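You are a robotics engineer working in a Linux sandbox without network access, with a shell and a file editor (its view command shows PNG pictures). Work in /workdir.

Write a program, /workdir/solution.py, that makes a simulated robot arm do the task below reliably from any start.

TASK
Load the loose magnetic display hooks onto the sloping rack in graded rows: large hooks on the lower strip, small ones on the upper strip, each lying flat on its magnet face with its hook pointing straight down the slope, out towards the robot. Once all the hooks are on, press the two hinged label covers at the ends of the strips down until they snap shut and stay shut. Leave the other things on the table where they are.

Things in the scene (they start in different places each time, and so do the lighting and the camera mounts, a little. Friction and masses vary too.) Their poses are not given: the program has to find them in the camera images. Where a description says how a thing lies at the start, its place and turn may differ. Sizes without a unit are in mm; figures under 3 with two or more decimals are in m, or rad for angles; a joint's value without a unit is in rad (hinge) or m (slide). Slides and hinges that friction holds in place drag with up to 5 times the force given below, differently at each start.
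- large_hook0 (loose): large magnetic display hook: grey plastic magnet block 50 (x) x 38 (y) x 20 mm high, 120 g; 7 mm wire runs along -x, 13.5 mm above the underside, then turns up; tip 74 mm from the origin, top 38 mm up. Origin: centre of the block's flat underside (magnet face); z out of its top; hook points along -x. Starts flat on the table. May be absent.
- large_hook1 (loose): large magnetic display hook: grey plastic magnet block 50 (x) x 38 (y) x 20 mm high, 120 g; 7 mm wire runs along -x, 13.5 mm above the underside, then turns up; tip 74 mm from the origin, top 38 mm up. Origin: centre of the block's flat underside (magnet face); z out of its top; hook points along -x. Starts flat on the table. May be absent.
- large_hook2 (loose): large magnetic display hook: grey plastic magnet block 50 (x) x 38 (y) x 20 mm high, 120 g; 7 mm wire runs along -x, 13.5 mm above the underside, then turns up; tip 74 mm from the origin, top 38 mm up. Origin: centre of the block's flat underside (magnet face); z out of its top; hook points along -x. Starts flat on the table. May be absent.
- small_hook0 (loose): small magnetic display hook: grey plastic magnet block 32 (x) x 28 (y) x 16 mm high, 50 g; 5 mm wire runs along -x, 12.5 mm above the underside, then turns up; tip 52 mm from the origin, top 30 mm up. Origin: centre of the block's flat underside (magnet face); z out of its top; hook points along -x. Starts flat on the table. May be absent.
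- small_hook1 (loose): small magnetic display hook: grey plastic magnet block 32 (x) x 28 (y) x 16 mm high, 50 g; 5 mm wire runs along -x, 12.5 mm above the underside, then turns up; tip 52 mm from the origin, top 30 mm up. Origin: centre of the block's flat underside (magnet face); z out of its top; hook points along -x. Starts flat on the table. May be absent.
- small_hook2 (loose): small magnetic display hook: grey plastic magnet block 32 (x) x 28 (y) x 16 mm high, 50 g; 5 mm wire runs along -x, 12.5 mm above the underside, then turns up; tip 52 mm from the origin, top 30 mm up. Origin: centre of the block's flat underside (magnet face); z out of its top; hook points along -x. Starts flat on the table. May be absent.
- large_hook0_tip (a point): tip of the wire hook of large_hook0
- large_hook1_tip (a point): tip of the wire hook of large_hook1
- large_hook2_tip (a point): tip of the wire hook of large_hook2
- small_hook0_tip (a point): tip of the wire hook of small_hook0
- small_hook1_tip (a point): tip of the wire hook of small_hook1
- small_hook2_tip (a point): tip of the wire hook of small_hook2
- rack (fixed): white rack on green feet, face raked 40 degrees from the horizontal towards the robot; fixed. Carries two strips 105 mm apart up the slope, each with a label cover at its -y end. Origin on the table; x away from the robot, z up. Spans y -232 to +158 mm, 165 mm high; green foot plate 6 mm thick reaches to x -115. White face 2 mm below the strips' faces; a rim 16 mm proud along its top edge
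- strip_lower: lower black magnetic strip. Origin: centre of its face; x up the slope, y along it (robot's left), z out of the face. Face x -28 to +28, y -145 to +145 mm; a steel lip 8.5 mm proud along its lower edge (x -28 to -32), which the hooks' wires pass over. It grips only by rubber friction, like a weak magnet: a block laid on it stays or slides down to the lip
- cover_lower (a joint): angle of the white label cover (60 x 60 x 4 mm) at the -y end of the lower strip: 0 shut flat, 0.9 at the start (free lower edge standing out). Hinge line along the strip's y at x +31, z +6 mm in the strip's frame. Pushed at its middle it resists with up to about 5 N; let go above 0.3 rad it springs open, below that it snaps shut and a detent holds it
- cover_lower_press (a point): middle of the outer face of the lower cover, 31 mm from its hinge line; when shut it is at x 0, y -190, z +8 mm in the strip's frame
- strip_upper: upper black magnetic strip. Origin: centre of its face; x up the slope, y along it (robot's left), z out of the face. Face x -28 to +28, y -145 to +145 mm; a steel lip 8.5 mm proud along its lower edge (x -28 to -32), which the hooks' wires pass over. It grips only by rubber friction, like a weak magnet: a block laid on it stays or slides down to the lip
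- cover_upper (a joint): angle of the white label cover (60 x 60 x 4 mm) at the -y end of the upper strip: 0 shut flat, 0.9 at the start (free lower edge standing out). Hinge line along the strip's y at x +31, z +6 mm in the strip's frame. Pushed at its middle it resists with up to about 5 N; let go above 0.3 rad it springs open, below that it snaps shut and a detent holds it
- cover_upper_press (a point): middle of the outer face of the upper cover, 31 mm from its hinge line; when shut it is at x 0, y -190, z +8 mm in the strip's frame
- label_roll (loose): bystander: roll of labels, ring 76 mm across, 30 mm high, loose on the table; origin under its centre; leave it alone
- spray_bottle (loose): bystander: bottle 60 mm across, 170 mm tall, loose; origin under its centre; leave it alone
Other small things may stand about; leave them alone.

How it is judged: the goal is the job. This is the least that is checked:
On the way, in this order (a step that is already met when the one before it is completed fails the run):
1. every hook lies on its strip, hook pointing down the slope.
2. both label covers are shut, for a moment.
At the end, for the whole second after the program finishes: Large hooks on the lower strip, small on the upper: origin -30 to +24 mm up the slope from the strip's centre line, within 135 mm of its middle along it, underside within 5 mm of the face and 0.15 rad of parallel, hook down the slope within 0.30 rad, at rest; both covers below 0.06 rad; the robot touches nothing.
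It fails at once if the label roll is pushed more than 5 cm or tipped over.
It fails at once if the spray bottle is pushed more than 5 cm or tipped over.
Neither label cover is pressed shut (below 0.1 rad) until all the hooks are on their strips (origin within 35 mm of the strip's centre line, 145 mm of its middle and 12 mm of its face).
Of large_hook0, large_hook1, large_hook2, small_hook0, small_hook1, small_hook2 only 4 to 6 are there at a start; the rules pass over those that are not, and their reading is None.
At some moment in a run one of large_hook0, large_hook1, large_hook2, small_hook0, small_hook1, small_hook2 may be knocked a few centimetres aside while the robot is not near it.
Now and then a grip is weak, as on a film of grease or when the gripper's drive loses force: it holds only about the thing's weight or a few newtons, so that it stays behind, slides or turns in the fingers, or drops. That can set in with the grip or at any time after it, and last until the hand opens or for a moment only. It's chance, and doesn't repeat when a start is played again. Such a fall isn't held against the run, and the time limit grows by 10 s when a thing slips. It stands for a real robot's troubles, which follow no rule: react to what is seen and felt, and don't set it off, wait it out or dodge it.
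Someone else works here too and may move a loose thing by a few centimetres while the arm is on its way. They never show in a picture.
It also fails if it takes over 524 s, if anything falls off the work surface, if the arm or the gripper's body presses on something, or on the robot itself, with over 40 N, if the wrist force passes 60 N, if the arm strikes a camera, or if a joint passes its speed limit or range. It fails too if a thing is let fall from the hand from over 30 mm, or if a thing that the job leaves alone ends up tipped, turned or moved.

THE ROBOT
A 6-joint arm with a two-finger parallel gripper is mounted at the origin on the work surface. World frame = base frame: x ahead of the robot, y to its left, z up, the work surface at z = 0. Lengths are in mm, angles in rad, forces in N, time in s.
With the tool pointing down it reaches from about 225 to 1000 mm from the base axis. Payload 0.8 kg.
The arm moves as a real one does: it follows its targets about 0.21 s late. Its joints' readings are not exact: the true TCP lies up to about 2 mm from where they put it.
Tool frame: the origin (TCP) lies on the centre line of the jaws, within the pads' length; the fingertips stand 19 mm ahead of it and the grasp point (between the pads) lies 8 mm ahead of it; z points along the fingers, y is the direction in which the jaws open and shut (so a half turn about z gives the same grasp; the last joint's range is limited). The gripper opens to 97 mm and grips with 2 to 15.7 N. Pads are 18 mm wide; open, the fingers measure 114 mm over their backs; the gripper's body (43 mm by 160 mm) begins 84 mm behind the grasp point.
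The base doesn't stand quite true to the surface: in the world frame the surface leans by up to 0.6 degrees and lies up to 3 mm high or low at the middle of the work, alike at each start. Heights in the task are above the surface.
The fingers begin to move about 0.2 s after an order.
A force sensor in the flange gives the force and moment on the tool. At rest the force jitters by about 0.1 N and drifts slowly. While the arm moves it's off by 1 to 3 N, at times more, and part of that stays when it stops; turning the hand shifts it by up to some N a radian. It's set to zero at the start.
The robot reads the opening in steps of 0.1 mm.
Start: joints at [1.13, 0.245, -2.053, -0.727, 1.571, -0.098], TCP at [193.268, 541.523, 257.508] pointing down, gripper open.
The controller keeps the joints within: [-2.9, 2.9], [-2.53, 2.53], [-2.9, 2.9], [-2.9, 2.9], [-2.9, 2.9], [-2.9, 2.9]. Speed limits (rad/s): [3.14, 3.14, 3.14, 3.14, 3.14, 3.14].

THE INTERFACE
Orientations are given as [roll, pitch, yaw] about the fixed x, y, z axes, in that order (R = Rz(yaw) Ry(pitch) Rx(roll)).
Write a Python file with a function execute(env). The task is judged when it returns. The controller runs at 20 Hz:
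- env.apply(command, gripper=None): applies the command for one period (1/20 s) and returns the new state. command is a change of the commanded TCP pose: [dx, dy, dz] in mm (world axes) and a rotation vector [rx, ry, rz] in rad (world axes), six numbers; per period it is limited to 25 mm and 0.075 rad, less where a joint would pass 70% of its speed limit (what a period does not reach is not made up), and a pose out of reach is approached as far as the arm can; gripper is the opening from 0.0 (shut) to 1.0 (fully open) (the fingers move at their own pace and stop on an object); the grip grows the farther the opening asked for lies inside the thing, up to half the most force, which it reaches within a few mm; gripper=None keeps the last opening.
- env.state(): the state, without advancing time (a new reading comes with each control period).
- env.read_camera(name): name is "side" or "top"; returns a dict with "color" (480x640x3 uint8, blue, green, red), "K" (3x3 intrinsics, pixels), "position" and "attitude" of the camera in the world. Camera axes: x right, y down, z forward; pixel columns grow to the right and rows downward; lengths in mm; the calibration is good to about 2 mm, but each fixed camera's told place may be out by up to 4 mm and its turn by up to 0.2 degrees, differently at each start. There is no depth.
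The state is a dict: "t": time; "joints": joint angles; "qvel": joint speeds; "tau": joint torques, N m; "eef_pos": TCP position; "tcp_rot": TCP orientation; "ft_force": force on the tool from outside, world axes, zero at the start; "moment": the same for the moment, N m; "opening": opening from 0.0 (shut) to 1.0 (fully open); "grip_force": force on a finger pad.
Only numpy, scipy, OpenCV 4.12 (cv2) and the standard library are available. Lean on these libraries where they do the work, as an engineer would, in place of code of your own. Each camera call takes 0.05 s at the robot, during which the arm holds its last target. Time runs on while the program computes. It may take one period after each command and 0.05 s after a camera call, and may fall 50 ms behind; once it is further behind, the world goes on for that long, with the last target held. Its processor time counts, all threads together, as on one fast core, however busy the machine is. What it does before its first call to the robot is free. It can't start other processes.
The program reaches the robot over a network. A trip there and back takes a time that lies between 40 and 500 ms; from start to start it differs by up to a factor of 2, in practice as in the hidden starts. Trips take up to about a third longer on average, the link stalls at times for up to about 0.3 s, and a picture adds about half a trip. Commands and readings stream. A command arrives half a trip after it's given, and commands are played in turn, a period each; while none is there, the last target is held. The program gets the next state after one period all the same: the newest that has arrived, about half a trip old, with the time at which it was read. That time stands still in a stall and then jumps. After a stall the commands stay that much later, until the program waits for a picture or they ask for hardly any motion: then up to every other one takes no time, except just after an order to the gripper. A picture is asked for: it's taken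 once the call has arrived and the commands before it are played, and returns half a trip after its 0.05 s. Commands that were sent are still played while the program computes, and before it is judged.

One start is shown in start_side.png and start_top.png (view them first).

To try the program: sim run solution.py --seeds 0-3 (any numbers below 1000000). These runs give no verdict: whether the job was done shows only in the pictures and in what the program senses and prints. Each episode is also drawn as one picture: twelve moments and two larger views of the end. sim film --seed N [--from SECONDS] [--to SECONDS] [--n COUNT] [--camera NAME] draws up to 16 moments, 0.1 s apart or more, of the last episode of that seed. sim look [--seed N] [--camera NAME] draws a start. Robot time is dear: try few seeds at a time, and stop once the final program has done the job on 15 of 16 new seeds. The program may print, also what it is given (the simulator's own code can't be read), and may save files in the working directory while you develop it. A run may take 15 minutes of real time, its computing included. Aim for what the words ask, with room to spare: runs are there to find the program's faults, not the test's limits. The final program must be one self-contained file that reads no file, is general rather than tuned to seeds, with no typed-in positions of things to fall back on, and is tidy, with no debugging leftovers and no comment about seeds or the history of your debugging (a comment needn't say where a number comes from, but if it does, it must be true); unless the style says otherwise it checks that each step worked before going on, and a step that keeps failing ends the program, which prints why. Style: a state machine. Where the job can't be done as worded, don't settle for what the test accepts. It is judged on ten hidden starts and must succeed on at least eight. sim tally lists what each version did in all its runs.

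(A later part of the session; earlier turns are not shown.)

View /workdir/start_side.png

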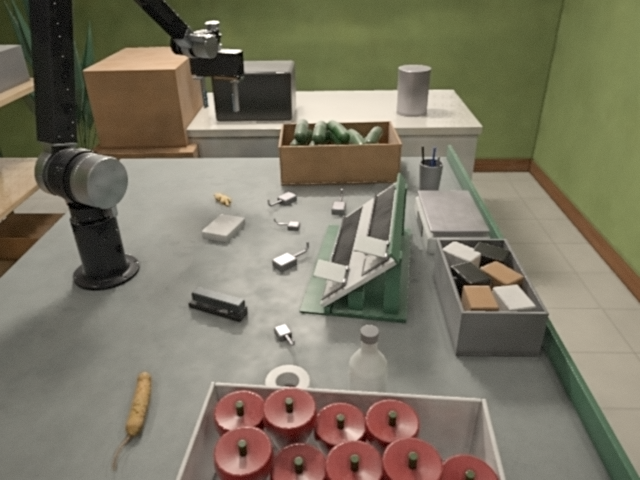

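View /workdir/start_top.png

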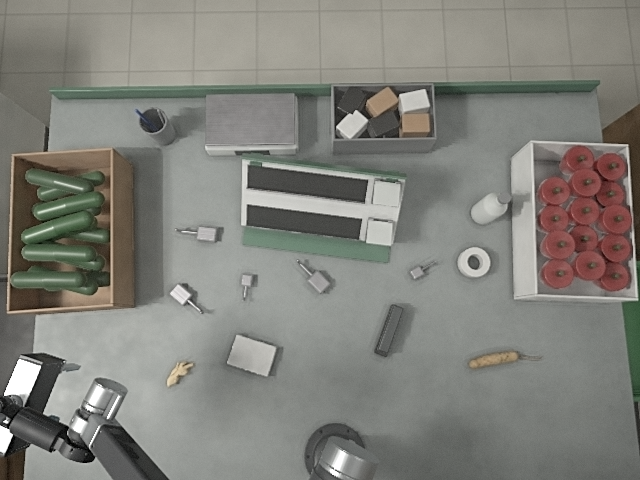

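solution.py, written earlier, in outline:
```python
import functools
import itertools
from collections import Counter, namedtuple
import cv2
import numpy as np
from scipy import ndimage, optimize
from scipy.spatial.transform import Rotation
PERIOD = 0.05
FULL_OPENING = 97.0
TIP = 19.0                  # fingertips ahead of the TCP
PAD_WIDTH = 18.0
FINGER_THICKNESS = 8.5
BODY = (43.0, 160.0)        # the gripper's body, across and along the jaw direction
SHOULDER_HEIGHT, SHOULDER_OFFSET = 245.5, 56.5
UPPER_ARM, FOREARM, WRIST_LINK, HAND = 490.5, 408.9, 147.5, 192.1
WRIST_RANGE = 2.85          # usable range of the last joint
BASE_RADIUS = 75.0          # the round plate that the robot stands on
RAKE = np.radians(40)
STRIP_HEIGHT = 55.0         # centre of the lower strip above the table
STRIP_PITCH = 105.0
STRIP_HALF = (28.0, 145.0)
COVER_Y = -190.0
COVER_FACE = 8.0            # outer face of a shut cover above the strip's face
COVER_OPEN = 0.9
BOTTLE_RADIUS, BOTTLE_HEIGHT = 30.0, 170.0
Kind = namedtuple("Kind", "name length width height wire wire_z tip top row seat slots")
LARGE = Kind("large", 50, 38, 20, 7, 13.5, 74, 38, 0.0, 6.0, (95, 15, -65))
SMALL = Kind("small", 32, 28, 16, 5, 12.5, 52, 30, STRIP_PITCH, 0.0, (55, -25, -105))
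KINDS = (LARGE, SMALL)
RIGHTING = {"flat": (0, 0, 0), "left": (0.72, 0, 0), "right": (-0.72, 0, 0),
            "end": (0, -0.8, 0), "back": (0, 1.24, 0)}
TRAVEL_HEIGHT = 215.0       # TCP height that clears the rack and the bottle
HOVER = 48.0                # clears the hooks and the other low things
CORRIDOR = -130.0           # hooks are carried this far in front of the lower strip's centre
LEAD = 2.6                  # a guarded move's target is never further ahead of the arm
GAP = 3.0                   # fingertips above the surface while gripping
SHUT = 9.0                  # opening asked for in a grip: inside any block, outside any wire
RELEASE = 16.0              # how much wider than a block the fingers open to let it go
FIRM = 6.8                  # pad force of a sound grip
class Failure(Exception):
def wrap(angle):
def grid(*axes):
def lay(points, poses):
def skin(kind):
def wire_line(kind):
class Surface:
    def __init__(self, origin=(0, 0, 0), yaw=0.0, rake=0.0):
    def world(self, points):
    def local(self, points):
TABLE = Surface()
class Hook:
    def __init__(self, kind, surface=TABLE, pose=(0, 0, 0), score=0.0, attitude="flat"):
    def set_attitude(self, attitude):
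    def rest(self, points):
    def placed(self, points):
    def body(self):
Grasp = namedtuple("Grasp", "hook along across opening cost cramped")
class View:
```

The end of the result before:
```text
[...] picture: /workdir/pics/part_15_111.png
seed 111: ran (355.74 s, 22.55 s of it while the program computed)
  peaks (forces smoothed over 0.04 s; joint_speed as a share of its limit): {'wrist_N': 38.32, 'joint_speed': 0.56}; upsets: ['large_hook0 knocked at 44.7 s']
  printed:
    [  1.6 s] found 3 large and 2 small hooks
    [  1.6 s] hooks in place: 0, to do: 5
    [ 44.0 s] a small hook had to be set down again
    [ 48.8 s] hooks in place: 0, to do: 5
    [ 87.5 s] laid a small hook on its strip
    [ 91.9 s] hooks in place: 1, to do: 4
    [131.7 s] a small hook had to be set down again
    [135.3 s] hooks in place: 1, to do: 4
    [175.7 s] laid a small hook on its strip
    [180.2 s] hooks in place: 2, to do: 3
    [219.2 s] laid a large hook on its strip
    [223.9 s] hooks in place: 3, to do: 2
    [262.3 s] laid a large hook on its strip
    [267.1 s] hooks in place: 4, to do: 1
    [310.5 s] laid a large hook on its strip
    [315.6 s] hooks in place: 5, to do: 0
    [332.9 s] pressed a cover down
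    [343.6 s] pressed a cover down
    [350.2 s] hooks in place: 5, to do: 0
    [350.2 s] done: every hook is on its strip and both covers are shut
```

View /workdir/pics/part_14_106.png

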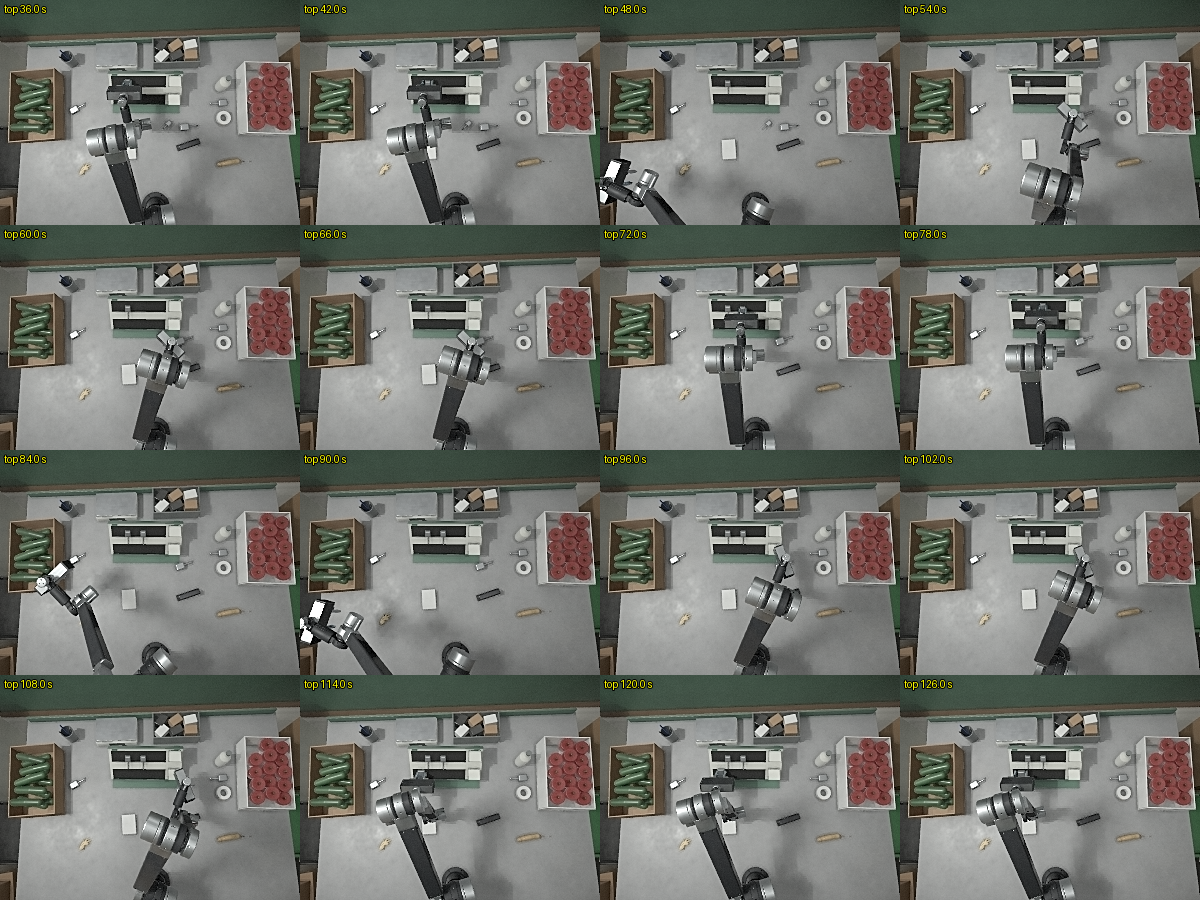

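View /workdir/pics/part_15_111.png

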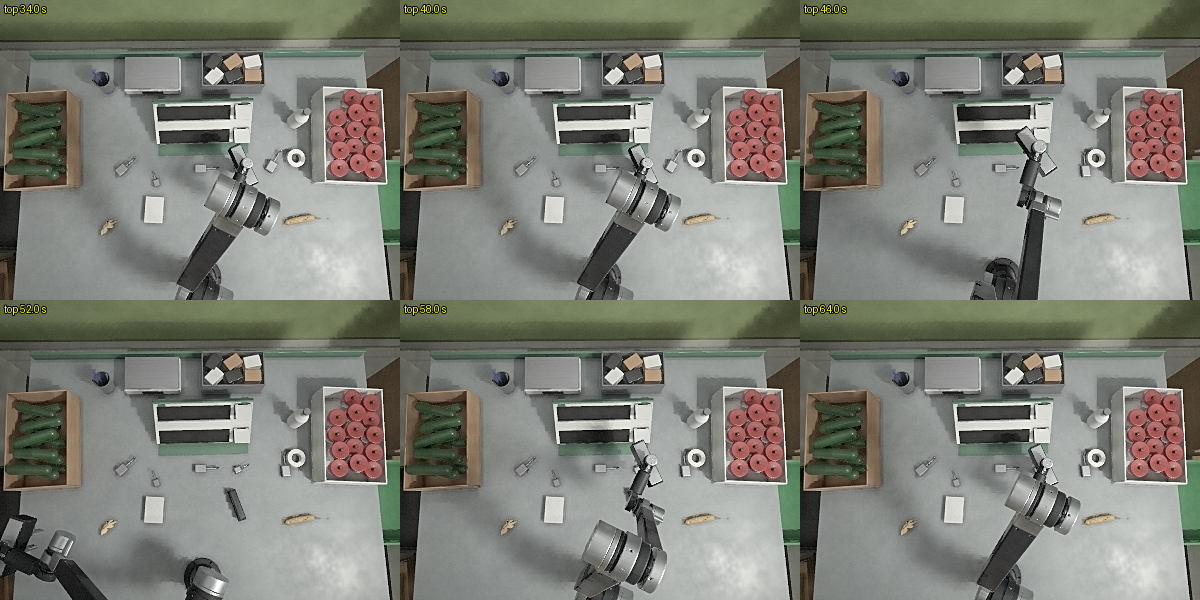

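```bash
cd /workdir && sim film --seed 106 --from 180 --to 214 --n 12 --camera top; sim film --seed 106 --from 180 --to 214 --n 12 --camera side
```

View /workdir/pics/part_16_106.png

View /workdir/pics/part_17_106.png

```text
picture: /workdir/pics/part_16_106.png
picture: /workdir/pics/part_17_106.png
```

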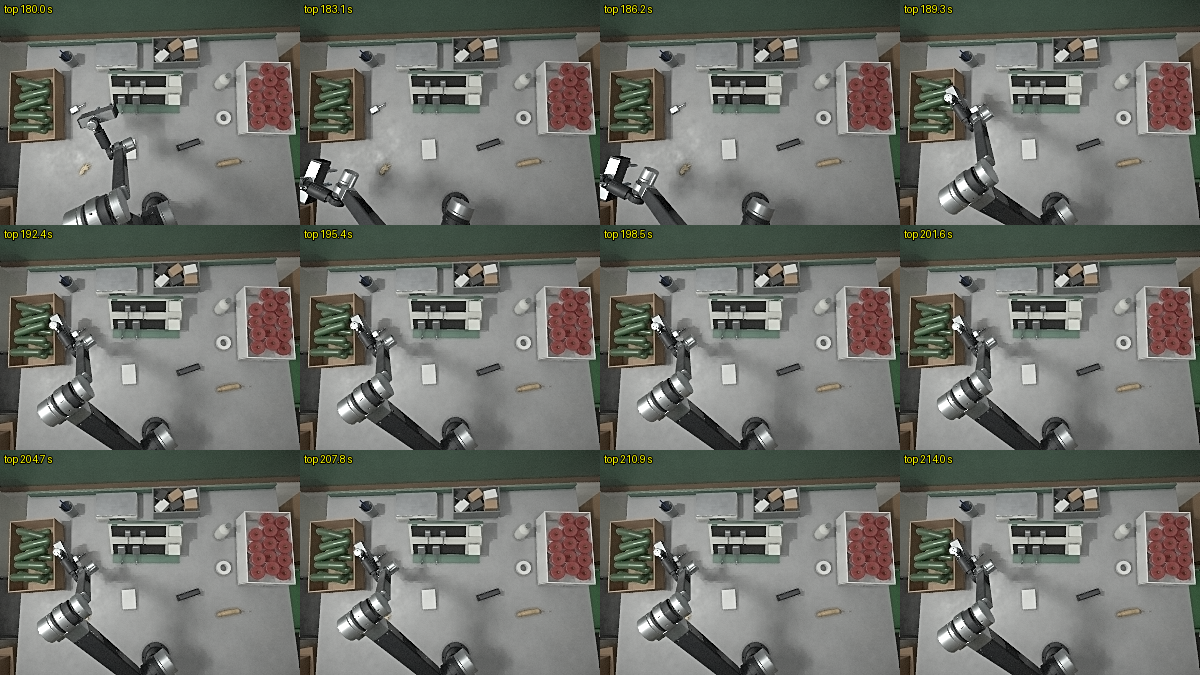

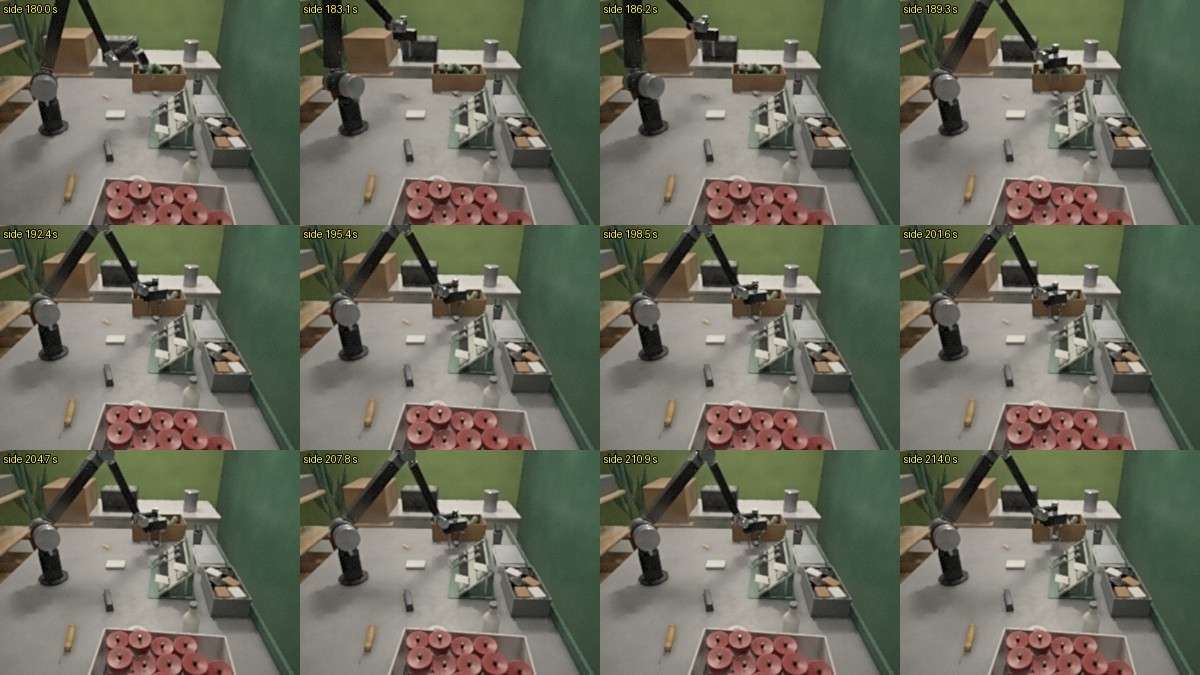

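```bash
cd /workdir && sim film --seed 106 --from 136 --to 166 --n 16 --camera top; sim film --seed 106 --from 136 --to 166 --n 16 --camera side; sim look --seed 106
```

View /workdir/pics/part_18_106.png

View /workdir/pics/part_19_106.png

```text
picture: /workdir/pics/part_18_106.png
picture: /workdir/pics/part_19_106.png
picture: /workdir/pics/look_4.png
```

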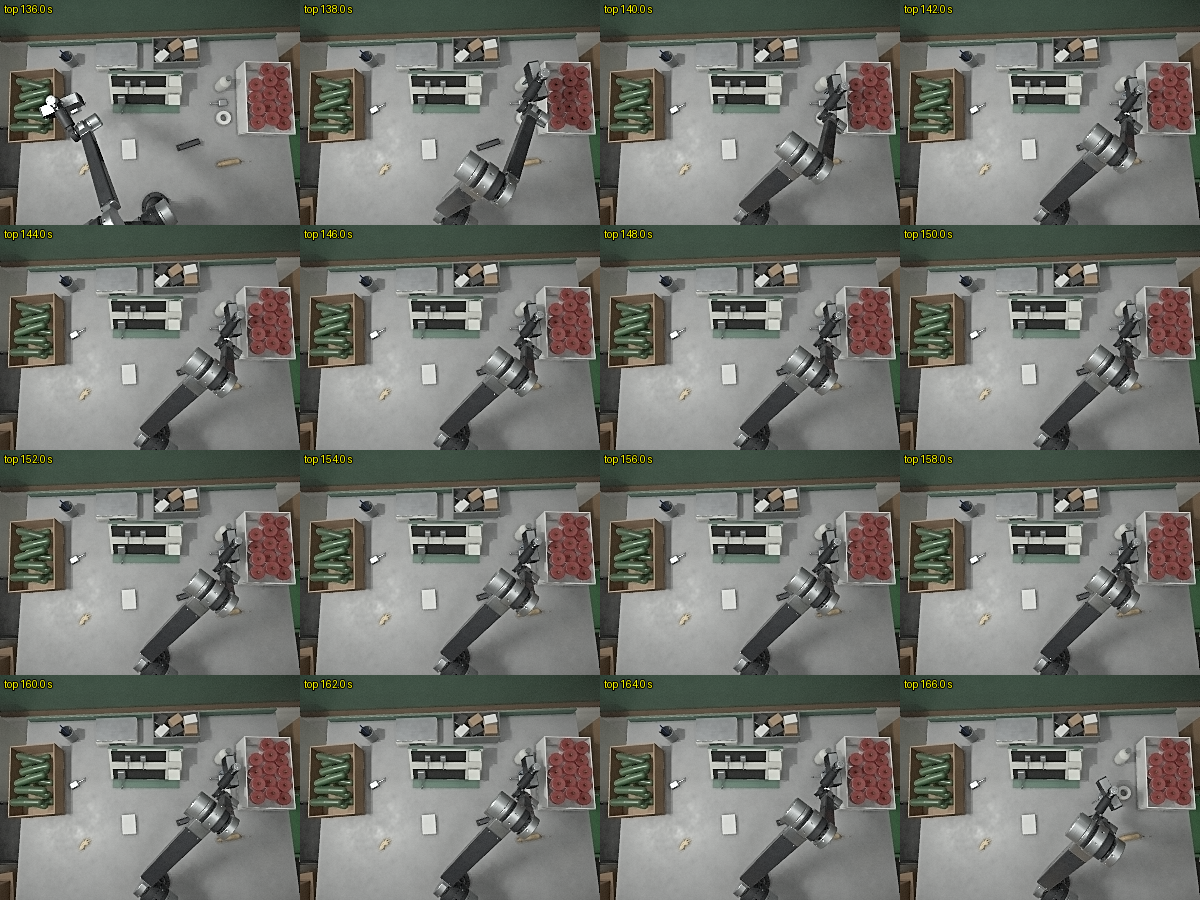

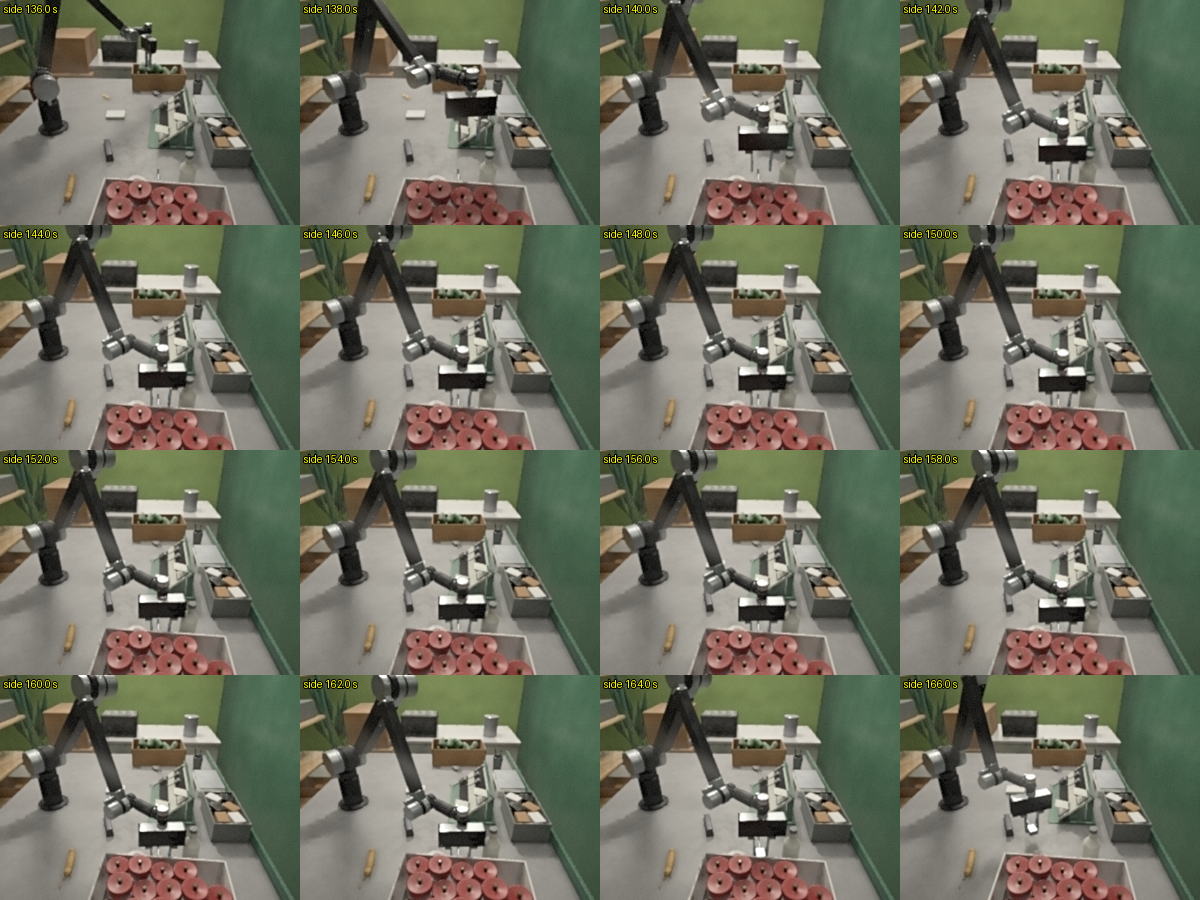

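```bash
cd /workdir && cat ld.py; cat > hr.py <<'E'
from solution import *
import ld,pickle
out=[]
for i,c in enumerate(ld.caps()):
    t,s=c['top'],c['side']
    top=View(t,camera_shift(View(t))); rack=find_rack(top); b=find_bottle(top,View(s),rack); hooks=find_table_hooks(top,rack,b)
    cl=Clutter(top,rack,b,hooks); out.append((rack.origin,rack.yaw,b,[(h.kind.name,h.pose) for h in hooks]))
    for h in hooks:
        g=plan_grasp(h,cl); 
        q=lay((*(b-h.pose[:2]),0),(0,0,-h.pose[2]))[0,:2]-(g.along,g.across)
        d=np.linalg.norm(np.maximum(np.abs(q)-(21.5,80),0))-30
        body = grid(*(np.linspace(-size / 2, size / 2, 9) for size in BODY), [0])
        hd=cl.headroom(lay(body+(g.along,g.across,0),h.pose)).min()
        fg=cl.room(TABLE,h)(lay(finger_points(g.along,g.across,g.opening),h.pose)).min()
        if hd<20 or fg<8: print(i,h.kind.name,h.pose.round(1),'bottle %.0f head %.0f finger %.0f cost %.2f'%(d,hd,fg,g.cost),np.round(g[1:4],1))
E
python3 hr.py
```

```text
import pickle,glob,cv2,numpy as np
def caps(): return [pickle.load(open(f,'rb')) for f in sorted(glob.glob('/workdir/data/cap_*.pkl'))]
Traceback (most recent call last):
  File "/workdir/hr.py", line 6, in <module>
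    top=View(t,camera_shift(View(t))); rack=find_rack(top); b=find_bottle(top,View(s),rack); hooks=find_table_hooks(top,rack,b)
                            ~~~~^^^
  File "/workdir/solution.py", line 162, in __init__
    self.color = frame["color"].astype(np.float32)
                 ~~~~~^^^^^^^^^
TypeError: list indices must be integers or slices, not str
```

```bash
cd /workdir && cat cap2.py; sed -i "s/t,s=c\['top'\],c\['side'\]/t,s=c['top'][0],c['side'][0]/" hr.py; python3 hr.py
```

```text
import pickle,time
def execute(env):
    d={n:[env.read_camera(n)] for n in ('top','side')}
    pickle.dump(d,open('/workdir/data/cap_%d_x%d.pkl'%(time.time()*1000,d['top'][0]['color'].sum()),'wb'))
0 large [426.1 401.    2.2] bottle 755 head 4 finger 4 cost 2.58 [-6.5 17.  80. ]
3 large [450.7 363.7   3.3] bottle 630 head 16 finger 30 cost 0.46 [ 0.  14.5 85. ]
8 small [547.2 395.5   5. ] bottle 749 head 18 finger 36 cost 0.25 [ 0.  0. 56.]
12 large [480.8 413.4   3.4] bottle 702 head -22 finger 13 cost 2.62 [13.  19.5 95. ]
13 small [ 335.1 -372.5    3.4] bottle 222 head 19 finger 80 cost 0.25 [ 0.  0. 56.]
15 small [392.4 400.1   6. ] bottle 711 head -18 finger 64 cost 1.86 [  0.  -19.5  85. ]
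15 large [539.9 427.2   1.8] bottle 753 head 6 finger 74 cost 1.19 [-13.    5.5  67. ]
15 large [ 372.6 -232.1    4.3] bottle 223 head 184 finger 7 cost 0.67 [ 0. -3. 72.]
16 small [428.3 423.    5.5] bottle 742 head -28 finger 50 cost 2.34 [  2.  -19.5  85. ]
16 large [ 421.7 -413.     4.6] bottle 59 head 2 finger 18 cost 1.30 [-13.   -2.5  61. ]
17 large [597.1 372.1   5.9] bottle 664 head 14 finger 94 cost 0.50 [  0.  -14.5  85. ]
18 large [469.7 381.5   3.2] bottle 660 head 6 finger 31 cost 0.90 [ 0.  19.5 95. ]
19 large [502.6 418.5   3.1] bottle 699 head -38 finger 20 cost 2.52 [ 0.   9.5 75. ]
21 small [441.9 407.4   7.3] bottle 767 head -24 finger 14 cost 1.67 [ 0.  19.5 85. ]
22 small [532. 409.   2.] bottle 729 head 7 finger 31 cost 0.75 [-4.   2.5 51. ]
22 large [437.5 409.4   5.8] bottle 702 head -20 finger 55 cost 1.95 [  0.  -19.5  95. ]
23 small [ 488.8 -370.4    5.3] bottle 16 head 15 finger 21 cost 0.25 [ 0.  0. 56.]
23 small [494.2 415.4   7.6] bottle 721 head 2 finger 42 cost 1.19 [ -4. -17.  90.]
25 small [490.1 405.9   0. ] bottle 670 head -16 finger 60 cost 1.78 [  0.  -19.5  85. ]
26 large [515.  379.6   2.3] bottle 687 head 16 finger 93 cost 0.38 [ 0.   9.5 75. ]
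28 large [475.6 382.6   5.4] bottle 708 head 14 finger 52 cost 0.47 [  0. -12.  90.]
30 small [551.6 369.3   3.5] bottle 633 head 16 finger 34 cost 0.38 [ 0.   9.5 65. ]
30 small [4.720e+02 3.538e+02 2.000e-01] bottle 640 head 18 finger 45 cost 0.25 [ 0.  0. 56.]
32 small [348.9 401.7   7. ] bottle 725 head 10 finger 57 cost 0.45 [ 0.  0. 56.]
32 small [ 468.3 -420.2    5.8] bottle 68 head -20 finger 25 cost 1.68 [ 0.   2.5 51. ]
32 small [455.4 379.4   4.5] bottle 710 head 6 finger 18 cost 0.73 [ 2.  -2.5 51. ]
34 small [ 455.7 -396.     2.7] bottle 92 head 8 finger 23 cost 0.82 [  0.  -19.5  85. ]
34 large [5.076e+02 3.540e+02 5.000e-01] bottle 640 head 18 finger 48 cost 0.25 [ 0.  0. 66.]
35 large [469.8 402.    3.4] bottle 674 head -16 finger 62 cost 1.78 [ 0.  19.5 95. ]
35 large [ 360.8 -413.9    4.8] bottle 175 head 4 finger 58 cost 0.48 [ 0.  14.5 85. ]
36 small [ 448.4 -391.3    8.7] bottle 123 head 13 finger 75 cost 0.63 [  0.  -19.5  85. ]
37 small [372.5 386.8   6.2] bottle 686 head -17 finger 38 cost 1.75 [  0.  -19.5  85. ]
38 large [423.  381.6   0.8] bottle 661 head -6 finger 21 cost 1.12 [ 0.  -2.5 61. ]
40 large [5.591e+02 3.589e+02 3.000e-01] bottle 641 head 16 finger 34 cost 0.28 [ 0. -3. 72.]
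41 large [309.6 368.7   2.7] bottle 758 head 17 finger 56 cost 0.31 [ 0.   5.5 67. ]
42 large [520.3 437.8   1.4] bottle 784 head -6 finger 60 cost 1.61 [-13.   0.  66.]
45 small [ 433.  -347.5    3.2] bottle 147 head 14 finger 28 cost 0.30 [ 0.  -2.5 51. ]
45 large [559.  408.1   1.1] bottle 660 head -4 finger 68 cost 1.30 [  0.  -19.5  95. ]
46 small [459.9 427.8   7.9] bottle 752 head 6 finger 66 cost 0.77 [-4.  0. 56.]
47 large [583.1 377.9   1. ] bottle 674 head 16 finger 32 cost 0.28 [ 0.  -2.5 61. ]
```

```bash
cd /workdir && cat > hr2.py <<'E'
from solution import *
import ld,sys
C=ld.caps(); T=[]
for i in map(int,sys.argv[1:]):
    c=C[i]; t,s=c['top'][0],c['side'][0]
    top=View(t,camera_shift(View(t))); side=View(s); rack=find_rack(top); b=find_bottle(top,side,rack); hooks=find_table_hooks(top,rack,b)
    cl=Clutter(top,rack,b,hooks); P=grid(np.arange(200,860,3),np.arange(-700,700,3),[140]); P=P[np.abs(cl.headroom(P))<3]
    a=cv2.resize(t['color'],None,fx=2,fy=2); d=cv2.resize(s['color'],None,fx=2,fy=2)
    for v,im in((top,a),(side,d)):
        for u in v.project(P): cv2.circle(im,tuple((u*2+.5).astype(int)),1,(0,0,255),-1)
        for h in hooks:
            g=plan_grasp(h,cl); B=lay(np.array([(-21.5,-80,140),(21.5,-80,140),(21.5,80,140),(-21.5,80,140)])+(g.along,g.across,0),h.pose)[0]
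            cv2.polylines(im,[(v.project(B)*2+.5).astype(np.int32)],True,(0,255,255),1)
    T.append(np.hstack([a[150:700,:1280],d[150:700,650:1200]]))
cv2.imwrite('pics/z.png',np.vstack(T))
E
python3 hr2.py 19 16 32
```

View /workdir/pics/z.png

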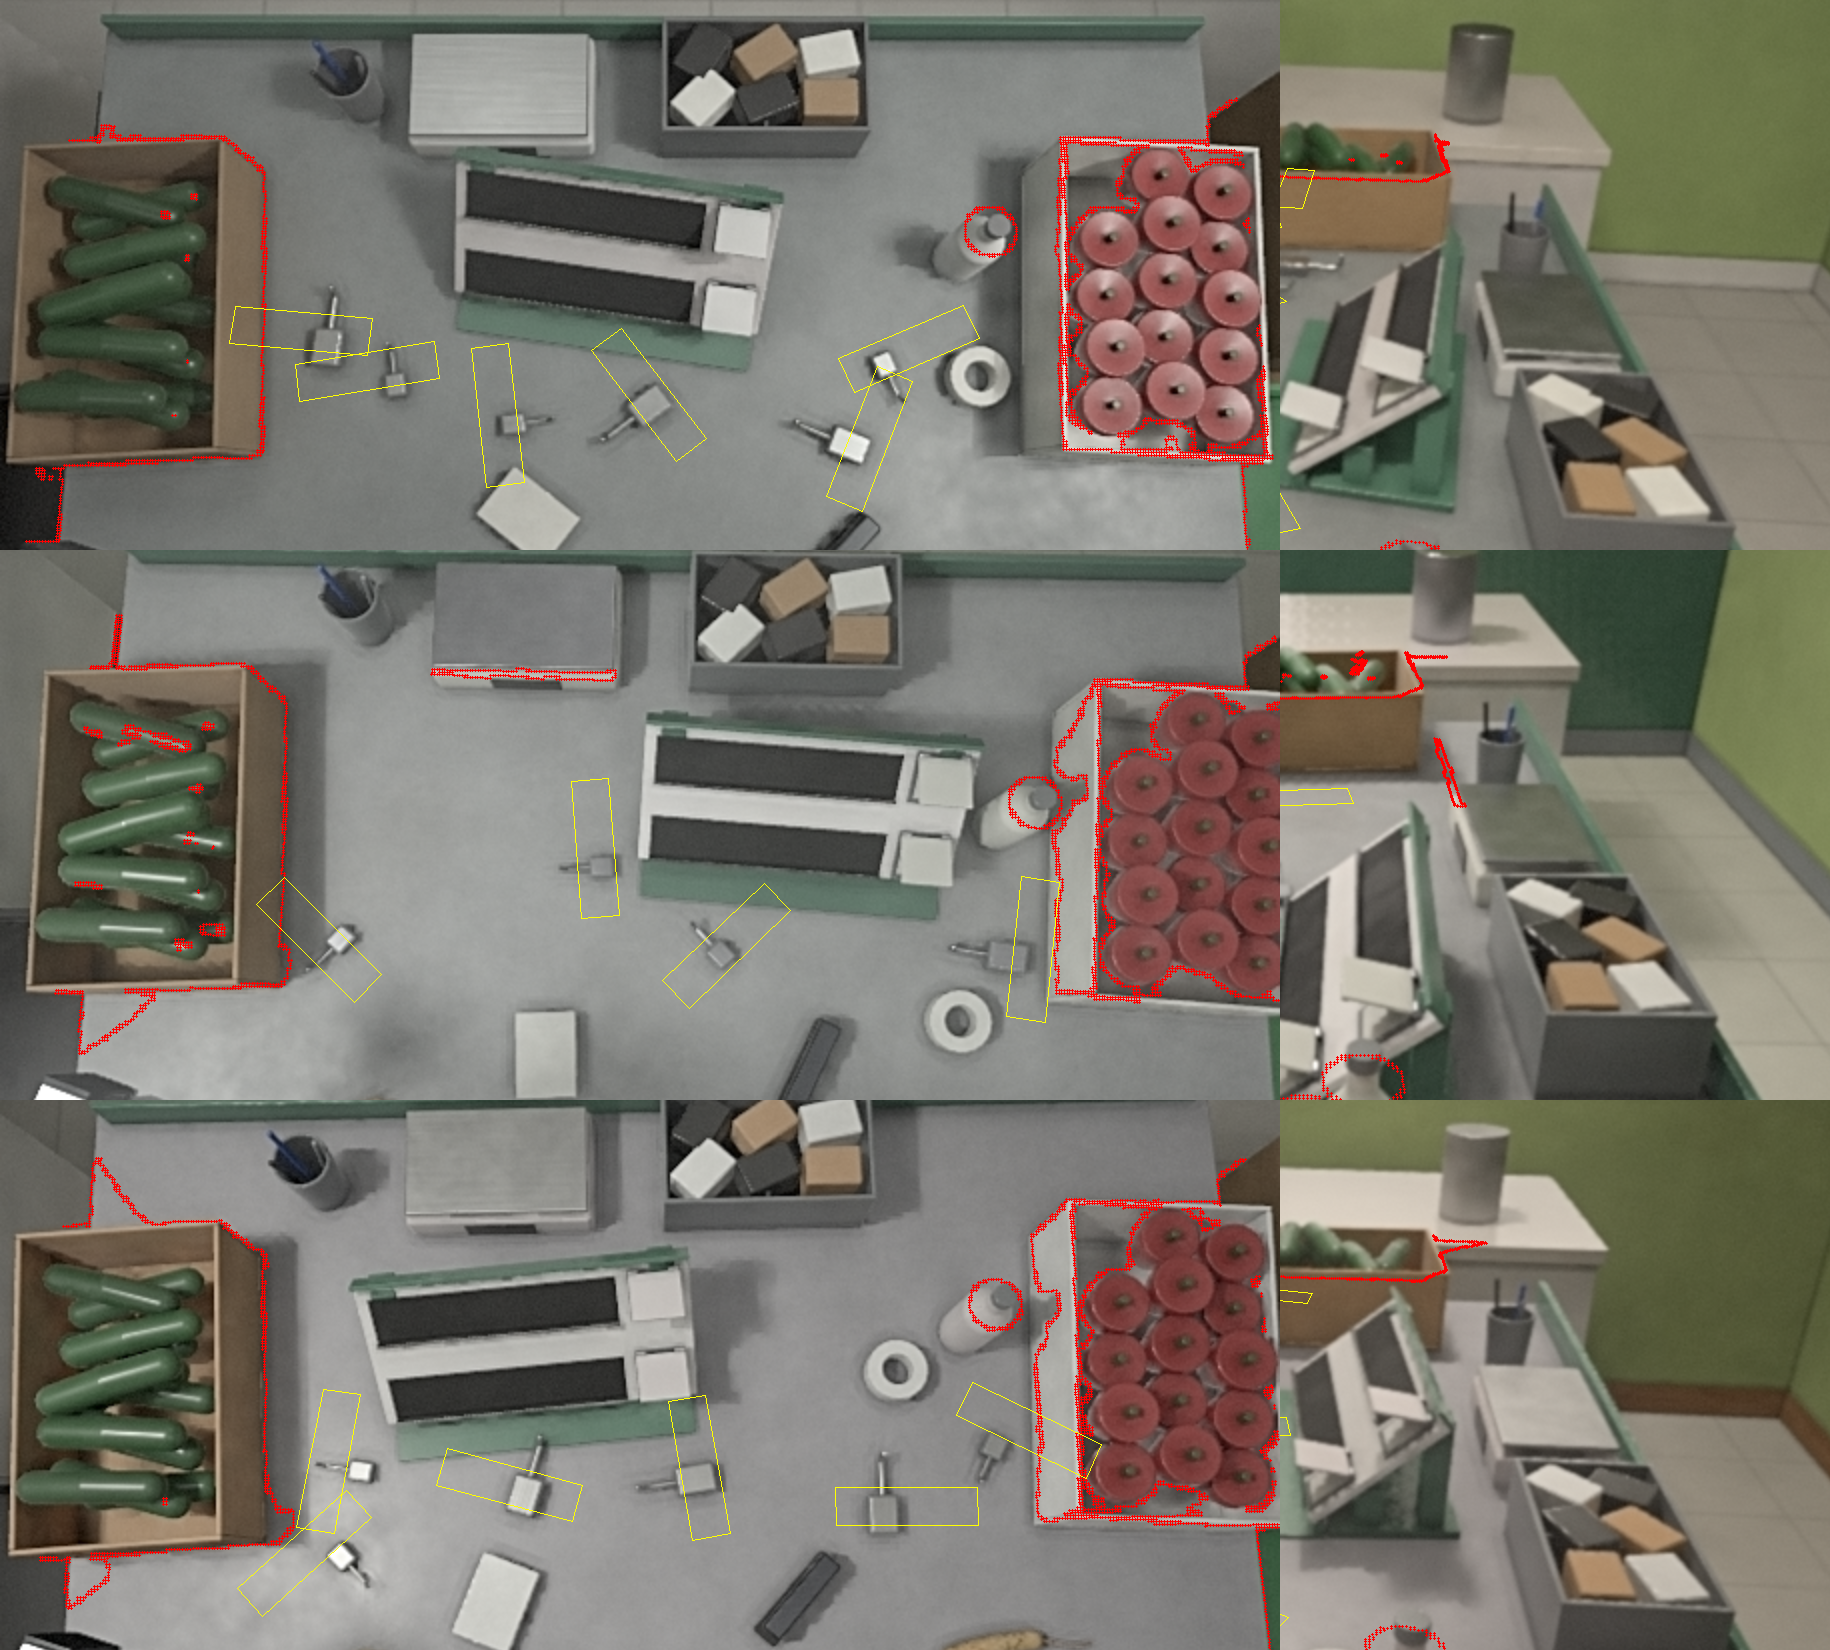

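```bash
cd /workdir && cp solution.py v10.py && cat > cr.py <<'E'
from solution import *
import ld,sys
def crate_wall(top, xs, ys):
    heights=np.arange(110,156,5)
    def line(z): return top.sample(grid(xs,ys,[z]),top.edges).reshape(len(xs),-1)
    foot=np.median(line(0),0); rim=np.array([np.median(line(z),0) for z in heights])
    sc=np.sqrt(foot*rim); k,j=np.unravel_index(sc.argmax(),sc.shape)
    far=np.abs(ys-ys[j])>14
    return ys[j],heights[k],round(sc.max(),3),round(sc[:,far].max(),3)
for i,c in enumerate(ld.caps()):
    t,s=c['top'][0],c['side'][0]
    top=View(t,camera_shift(View(t))); rack=find_rack(top)
    tall=Plan((100, -700), (860, 700))
    def stands_out(points):
            grey = np.exp(top.sample(points))
            table = cv2.medianBlur((grey - 10).astype(np.uint8), 101) + 10.0
            shade = cv2.GaussianBlur(np.log(grey / table), (0, 0), 1)
            return (shade > 0.2) | (shade < -0.5) | (top.sample(points, top.tint) > 0.11)
    rims = tall.points(140)
    behind = top.position + (rims - top.position) * top.position[2] / (top.position[2] - 140)
    labels, _ = ndimage.label(stands_out(rims) & ~under_rack(rack, behind, -130)& ~under_rack(rack, rims, -130))
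    o=[]
    for k,box in enumerate(ndimage.find_objects(labels)):
        m=labels==k+1
        if max(side.stop - side.start for side in box) * 2 > 200:
            cols=np.flatnonzero(m.sum(0)*2>200)
            if not len(cols): o.append('thin'); continue
            col=cols[np.abs(tall.axes[1][cols]).argmin()]; y=tall.axes[1][col]; xs=tall.axes[0][m[:,col]]
            o.append((int(y),int(xs[0]),int(xs[-1]),*map(float,crate_wall(top,xs,y+np.sign(y)*np.arange(-20,70,1.)))))
    print(i,o)
E
python3 cr.py
```

```text
0 [(-432, 364, 568, -479.0, 140.0, 0.13500000536441803, 0.04100000113248825), (458, 358, 734, 508.0, 135.0, 0.11100000143051147, 0.05900000035762787)]
1 [(456, 362, 682, 505.0, 150.0, 0.12399999797344208, 0.06700000166893005), (-442, 376, 690, -478.0, 140.0, 0.08299999684095383, 0.03400000184774399)]
2 [(-464, 360, 676, -476.0, 135.0, 0.09200000017881393, 0.06300000101327896), (454, 358, 558, 505.0, 140.0, 0.1080000028014183, 0.06499999761581421)]
3 [(-662, 130, 340, -658.0, 145.0, 0.03099999949336052, 0.02800000086426735), (454, 358, 574, 509.0, 140.0, 0.12600000202655792, 0.07000000029802322), (-436, 368, 608, -472.0, 150.0, 0.11500000208616257, 0.05000000074505806)]
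4 [(-432, 362, 604, -479.0, 145.0, 0.09799999743700027, 0.03799999877810478), (456, 360, 592, 508.0, 130.0, 0.14399999380111694, 0.07699999958276749)]
5 [(-666, 100, 360, -679.0, 115.0, 0.02800000086426735, 0.02800000086426735), (458, 362, 598, 503.0, 155.0, 0.12999999523162842, 0.05299999937415123), (-482, 376, 728, -546.0, 155.0, 0.06199999898672104, 0.05999999865889549)]
6 [(-486, 354, 708, -549.0, 155.0, 0.07800000160932541, 0.05400000140070915), (452, 360, 572, 504.0, 140.0, 0.12200000137090683, 0.03799999877810478), 'thin']
7 [(458, 356, 592, 503.0, 145.0, 0.13899999856948853, 0.05900000035762787), (-458, 378, 660, -477.0, 150.0, 0.07599999755620956, 0.03500000014901161)]
8 [(-492, 362, 740, -478.0, 150.0, 0.08900000154972076, 0.0820000022649765), (458, 358, 580, 508.0, 140.0, 0.10499999672174454, 0.04100000113248825)]
9 [(-482, 362, 670, -551.0, 155.0, 0.11999999731779099, 0.10300000011920929), (456, 362, 564, 500.0, 155.0, 0.10199999809265137, 0.07500000298023224)]
10 [(-466, 366, 602, -474.0, 155.0, 0.10199999809265137, 0.07100000232458115), (456, 364, 604, 501.0, 145.0, 0.10100000351667404, 0.06400000303983688)]
11 [(-434, 362, 562, -472.0, 150.0, 0.11500000208616257, 0.0430000014603138), (454, 358, 558, 508.0, 140.0, 0.1379999965429306, 0.07800000160932541)]
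12 [(-666, 100, 344, -659.0, 150.0, 0.03200000151991844, 0.03099999949336052), (458, 362, 690, 504.0, 145.0, 0.08799999952316284, 0.06199999898672104), (-446, 376, 602, -474.0, 140.0, 0.09300000220537186, 0.027000000700354576)]
13 [(-484, 364, 672, -480.0, 145.0, 0.10899999737739563, 0.09700000286102295), (454, 360, 562, 504.0, 140.0, 0.11400000005960464, 0.03799999877810478)]
14 [(-486, 366, 712, -487.0, 125.0, 0.11500000208616257, 0.0949999988079071), (458, 358, 576, 499.0, 155.0, 0.08299999684095383, 0.0689999982714653)]
15 [(-486, 366, 714, -483.0, 155.0, 0.11800000071525574, 0.11299999803304672), (458, 350, 588, 502.0, 155.0, 0.10300000011920929, 0.0860000029206276), 'thin']
16 [(458, 364, 576, 506.0, 150.0, 0.09799999743700027, 0.05299999937415123), (-436, 374, 648, -474.0, 135.0, 0.09399999678134918, 0.03099999949336052), 'thin']
17 [(452, 360, 568, 510.0, 125.0, 0.10100000351667404, 0.07699999958276749), (-488, 368, 714, -542.0, 115.0, 0.10100000351667404, 0.10000000149011612)]
18 [(-664, 108, 358, -675.0, 120.0, 0.020999999716877937, 0.019999999552965164), (454, 360, 588, 505.0, 135.0, 0.10400000214576721, 0.052000001072883606), (-478, 374, 630, -541.0, 115.0, 0.08699999749660492, 0.07000000029802322)]
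19 [(-478, 368, 664, -480.0, 145.0, 0.13199999928474426, 0.10700000077486038), (456, 360, 570, 509.0, 130.0, 0.09000000357627869, 0.035999998450279236)]
20 [(-664, 100, 360, -682.0, 110.0, 0.020999999716877937, 0.020999999716877937), (460, 360, 576, 508.0, 140.0, 0.09300000220537186, 0.03799999877810478), (-484, 408, 708, -488.0, 130.0, 0.09099999815225601, 0.0729999989271164)]
21 [(454, 358, 576, 497.0, 155.0, 0.12800000607967377, 0.08299999684095383), (-438, 364, 650, -476.0, 145.0, 0.10400000214576721, 0.04399999976158142)]
22 [(-448, 376, 596, -478.0, 150.0, 0.09600000083446503, 0.04500000178813934), (462, 362, 592, 504.0, 145.0, 0.15299999713897705, 0.06300000101327896)]
23 [(-486, 364, 682, -537.0, 125.0, 0.09700000286102295, 0.09000000357627869), (456, 362, 562, 500.0, 155.0, 0.10700000077486038, 0.08500000089406967)]
24 [(-434, 366, 674, -474.0, 135.0, 0.11699999868869781, 0.03799999877810478), (456, 346, 558, 506.0, 135.0, 0.11299999803304672, 0.07199999690055847)]
25 [(-486, 360, 722, -551.0, 150.0, 0.0729999989271164, 0.07100000232458115), (456, 364, 578, 500.0, 155.0, 0.14499999582767487, 0.06800000369548798)]
26 [(-484, 366, 704, -552.0, 155.0, 0.11299999803304672, 0.11100000143051147), (458, 354, 560, 506.0, 145.0, 0.09200000017881393, 0.039000000804662704), 'thin']
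27 [(-480, 366, 668, -536.0, 115.0, 0.10700000077486038, 0.10000000149011612), (454, 356, 572, 500.0, 150.0, 0.0860000029206276, 0.06199999898672104)]
28 [(-484, 368, 700, -486.0, 125.0, 0.11900000274181366, 0.11100000143051147), (456, 358, 688, 510.0, 135.0, 0.1120000034570694, 0.04600000008940697)]
29 [(454, 358, 584, 505.0, 145.0, 0.0860000029206276, 0.035999998450279236), (-480, 366, 668, -482.0, 140.0, 0.12399999797344208, 0.12099999934434891)]
30 [(-484, 356, 710, -543.0, 125.0, 0.07900000363588333, 0.07800000160932541), (458, 358, 564, 508.0, 135.0, 0.0949999988079071, 0.03500000014901161)]
31 [(454, 358, 564, 507.0, 140.0, 0.12999999523162842, 0.0729999989271164), (-444, 376, 696, -470.0, 150.0, 0.10300000011920929, 0.035999998450279236)]
32 [(-440, 366, 698, -477.0, 140.0, 0.10499999672174454, 0.032999999821186066), (456, 360, 584, 506.0, 140.0, 0.10700000077486038, 0.061000000685453415)]
33 [(454, 362, 584, 506.0, 145.0, 0.13500000536441803, 0.0689999982714653), (-456, 364, 594, -482.0, 140.0, 0.10000000149011612, 0.04699999839067459)]
34 [(-662, 128, 360, -658.0, 145.0, 0.02500000037252903, 0.02500000037252903), (458, 358, 570, 506.0, 145.0, 0.0949999988079071, 0.03500000014901161), (-498, 388, 628, -537.0, 120.0, 0.125, 0.09300000220537186)]
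35 [(456, 362, 572, 504.0, 145.0, 0.0820000022649765, 0.04399999976158142), (-482, 360, 652, -539.0, 120.0, 0.07999999821186066, 0.07100000232458115)]
36 [(-484, 366, 702, -553.0, 155.0, 0.09200000017881393, 0.0860000029206276), (458, 358, 558, 506.0, 145.0, 0.09099999815225601, 0.03999999910593033)]
37 [(460, 358, 580, 514.0, 130.0, 0.11999999731779099, 0.09700000286102295), (-428, 362, 576, -473.0, 140.0, 0.15700000524520874, 0.035999998450279236)]
38 [(-484, 366, 684, -487.0, 125.0, 0.12200000137090683, 0.09600000083446503), (458, 358, 586, 500.0, 155.0, 0.10400000214576721, 0.07999999821186066)]
39 [(-664, 138, 346, -664.0, 135.0, 0.024000000208616257, 0.023000000044703484), (454, 360, 696, 504.0, 140.0, 0.10499999672174454, 0.03400000184774399), (-484, 364, 682, -486.0, 150.0, 0.1080000028014183, 0.10000000149011612)]
40 [(456, 360, 594, 504.0, 140.0, 0.0989999994635582, 0.05700000002980232), (-438, 370, 648, -476.0, 135.0, 0.14300000667572021, 0.05000000074505806)]
41 [(456, 356, 570, 503.0, 145.0, 0.10000000149011612, 0.05400000140070915), (-484, 366, 698, -540.0, 120.0, 0.07800000160932541, 0.06700000166893005)]
42 [(-486, 368, 694, -546.0, 110.0, 0.10499999672174454, 0.0949999988079071), (456, 360, 680, 508.0, 135.0, 0.08699999749660492, 0.0430000014603138)]
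43 [(-454, 376, 598, -475.0, 150.0, 0.10199999809265137, 0.02800000086426735), (454, 362, 584, 498.0, 155.0, 0.13099999725818634, 0.10000000149011612)]
44 [(-432, 366, 614, -471.0, 140.0, 0.14300000667572021, 0.041999999433755875), (456, 356, 580, 506.0, 140.0, 0.12300000339746475, 0.06199999898672104)]
45 [(456, 358, 590, 504.0, 155.0, 0.12800000607967377, 0.06199999898672104), (-464, 358, 600, -483.0, 135.0, 0.13899999856948853, 0.05700000002980232)]
46 [(-484, 360, 732, -548.0, 155.0, 0.07199999690055847, 0.04899999871850014), (456, 360, 562, 505.0, 145.0, 0.1679999977350235, 0.052000001072883606)]
47 [(454, 360, 660, 501.0, 150.0, 0.13099999725818634, 0.08900000154972076), (-438, 372, 642, -474.0, 140.0, 0.09600000083446503, 0.0430000014603138)]
```

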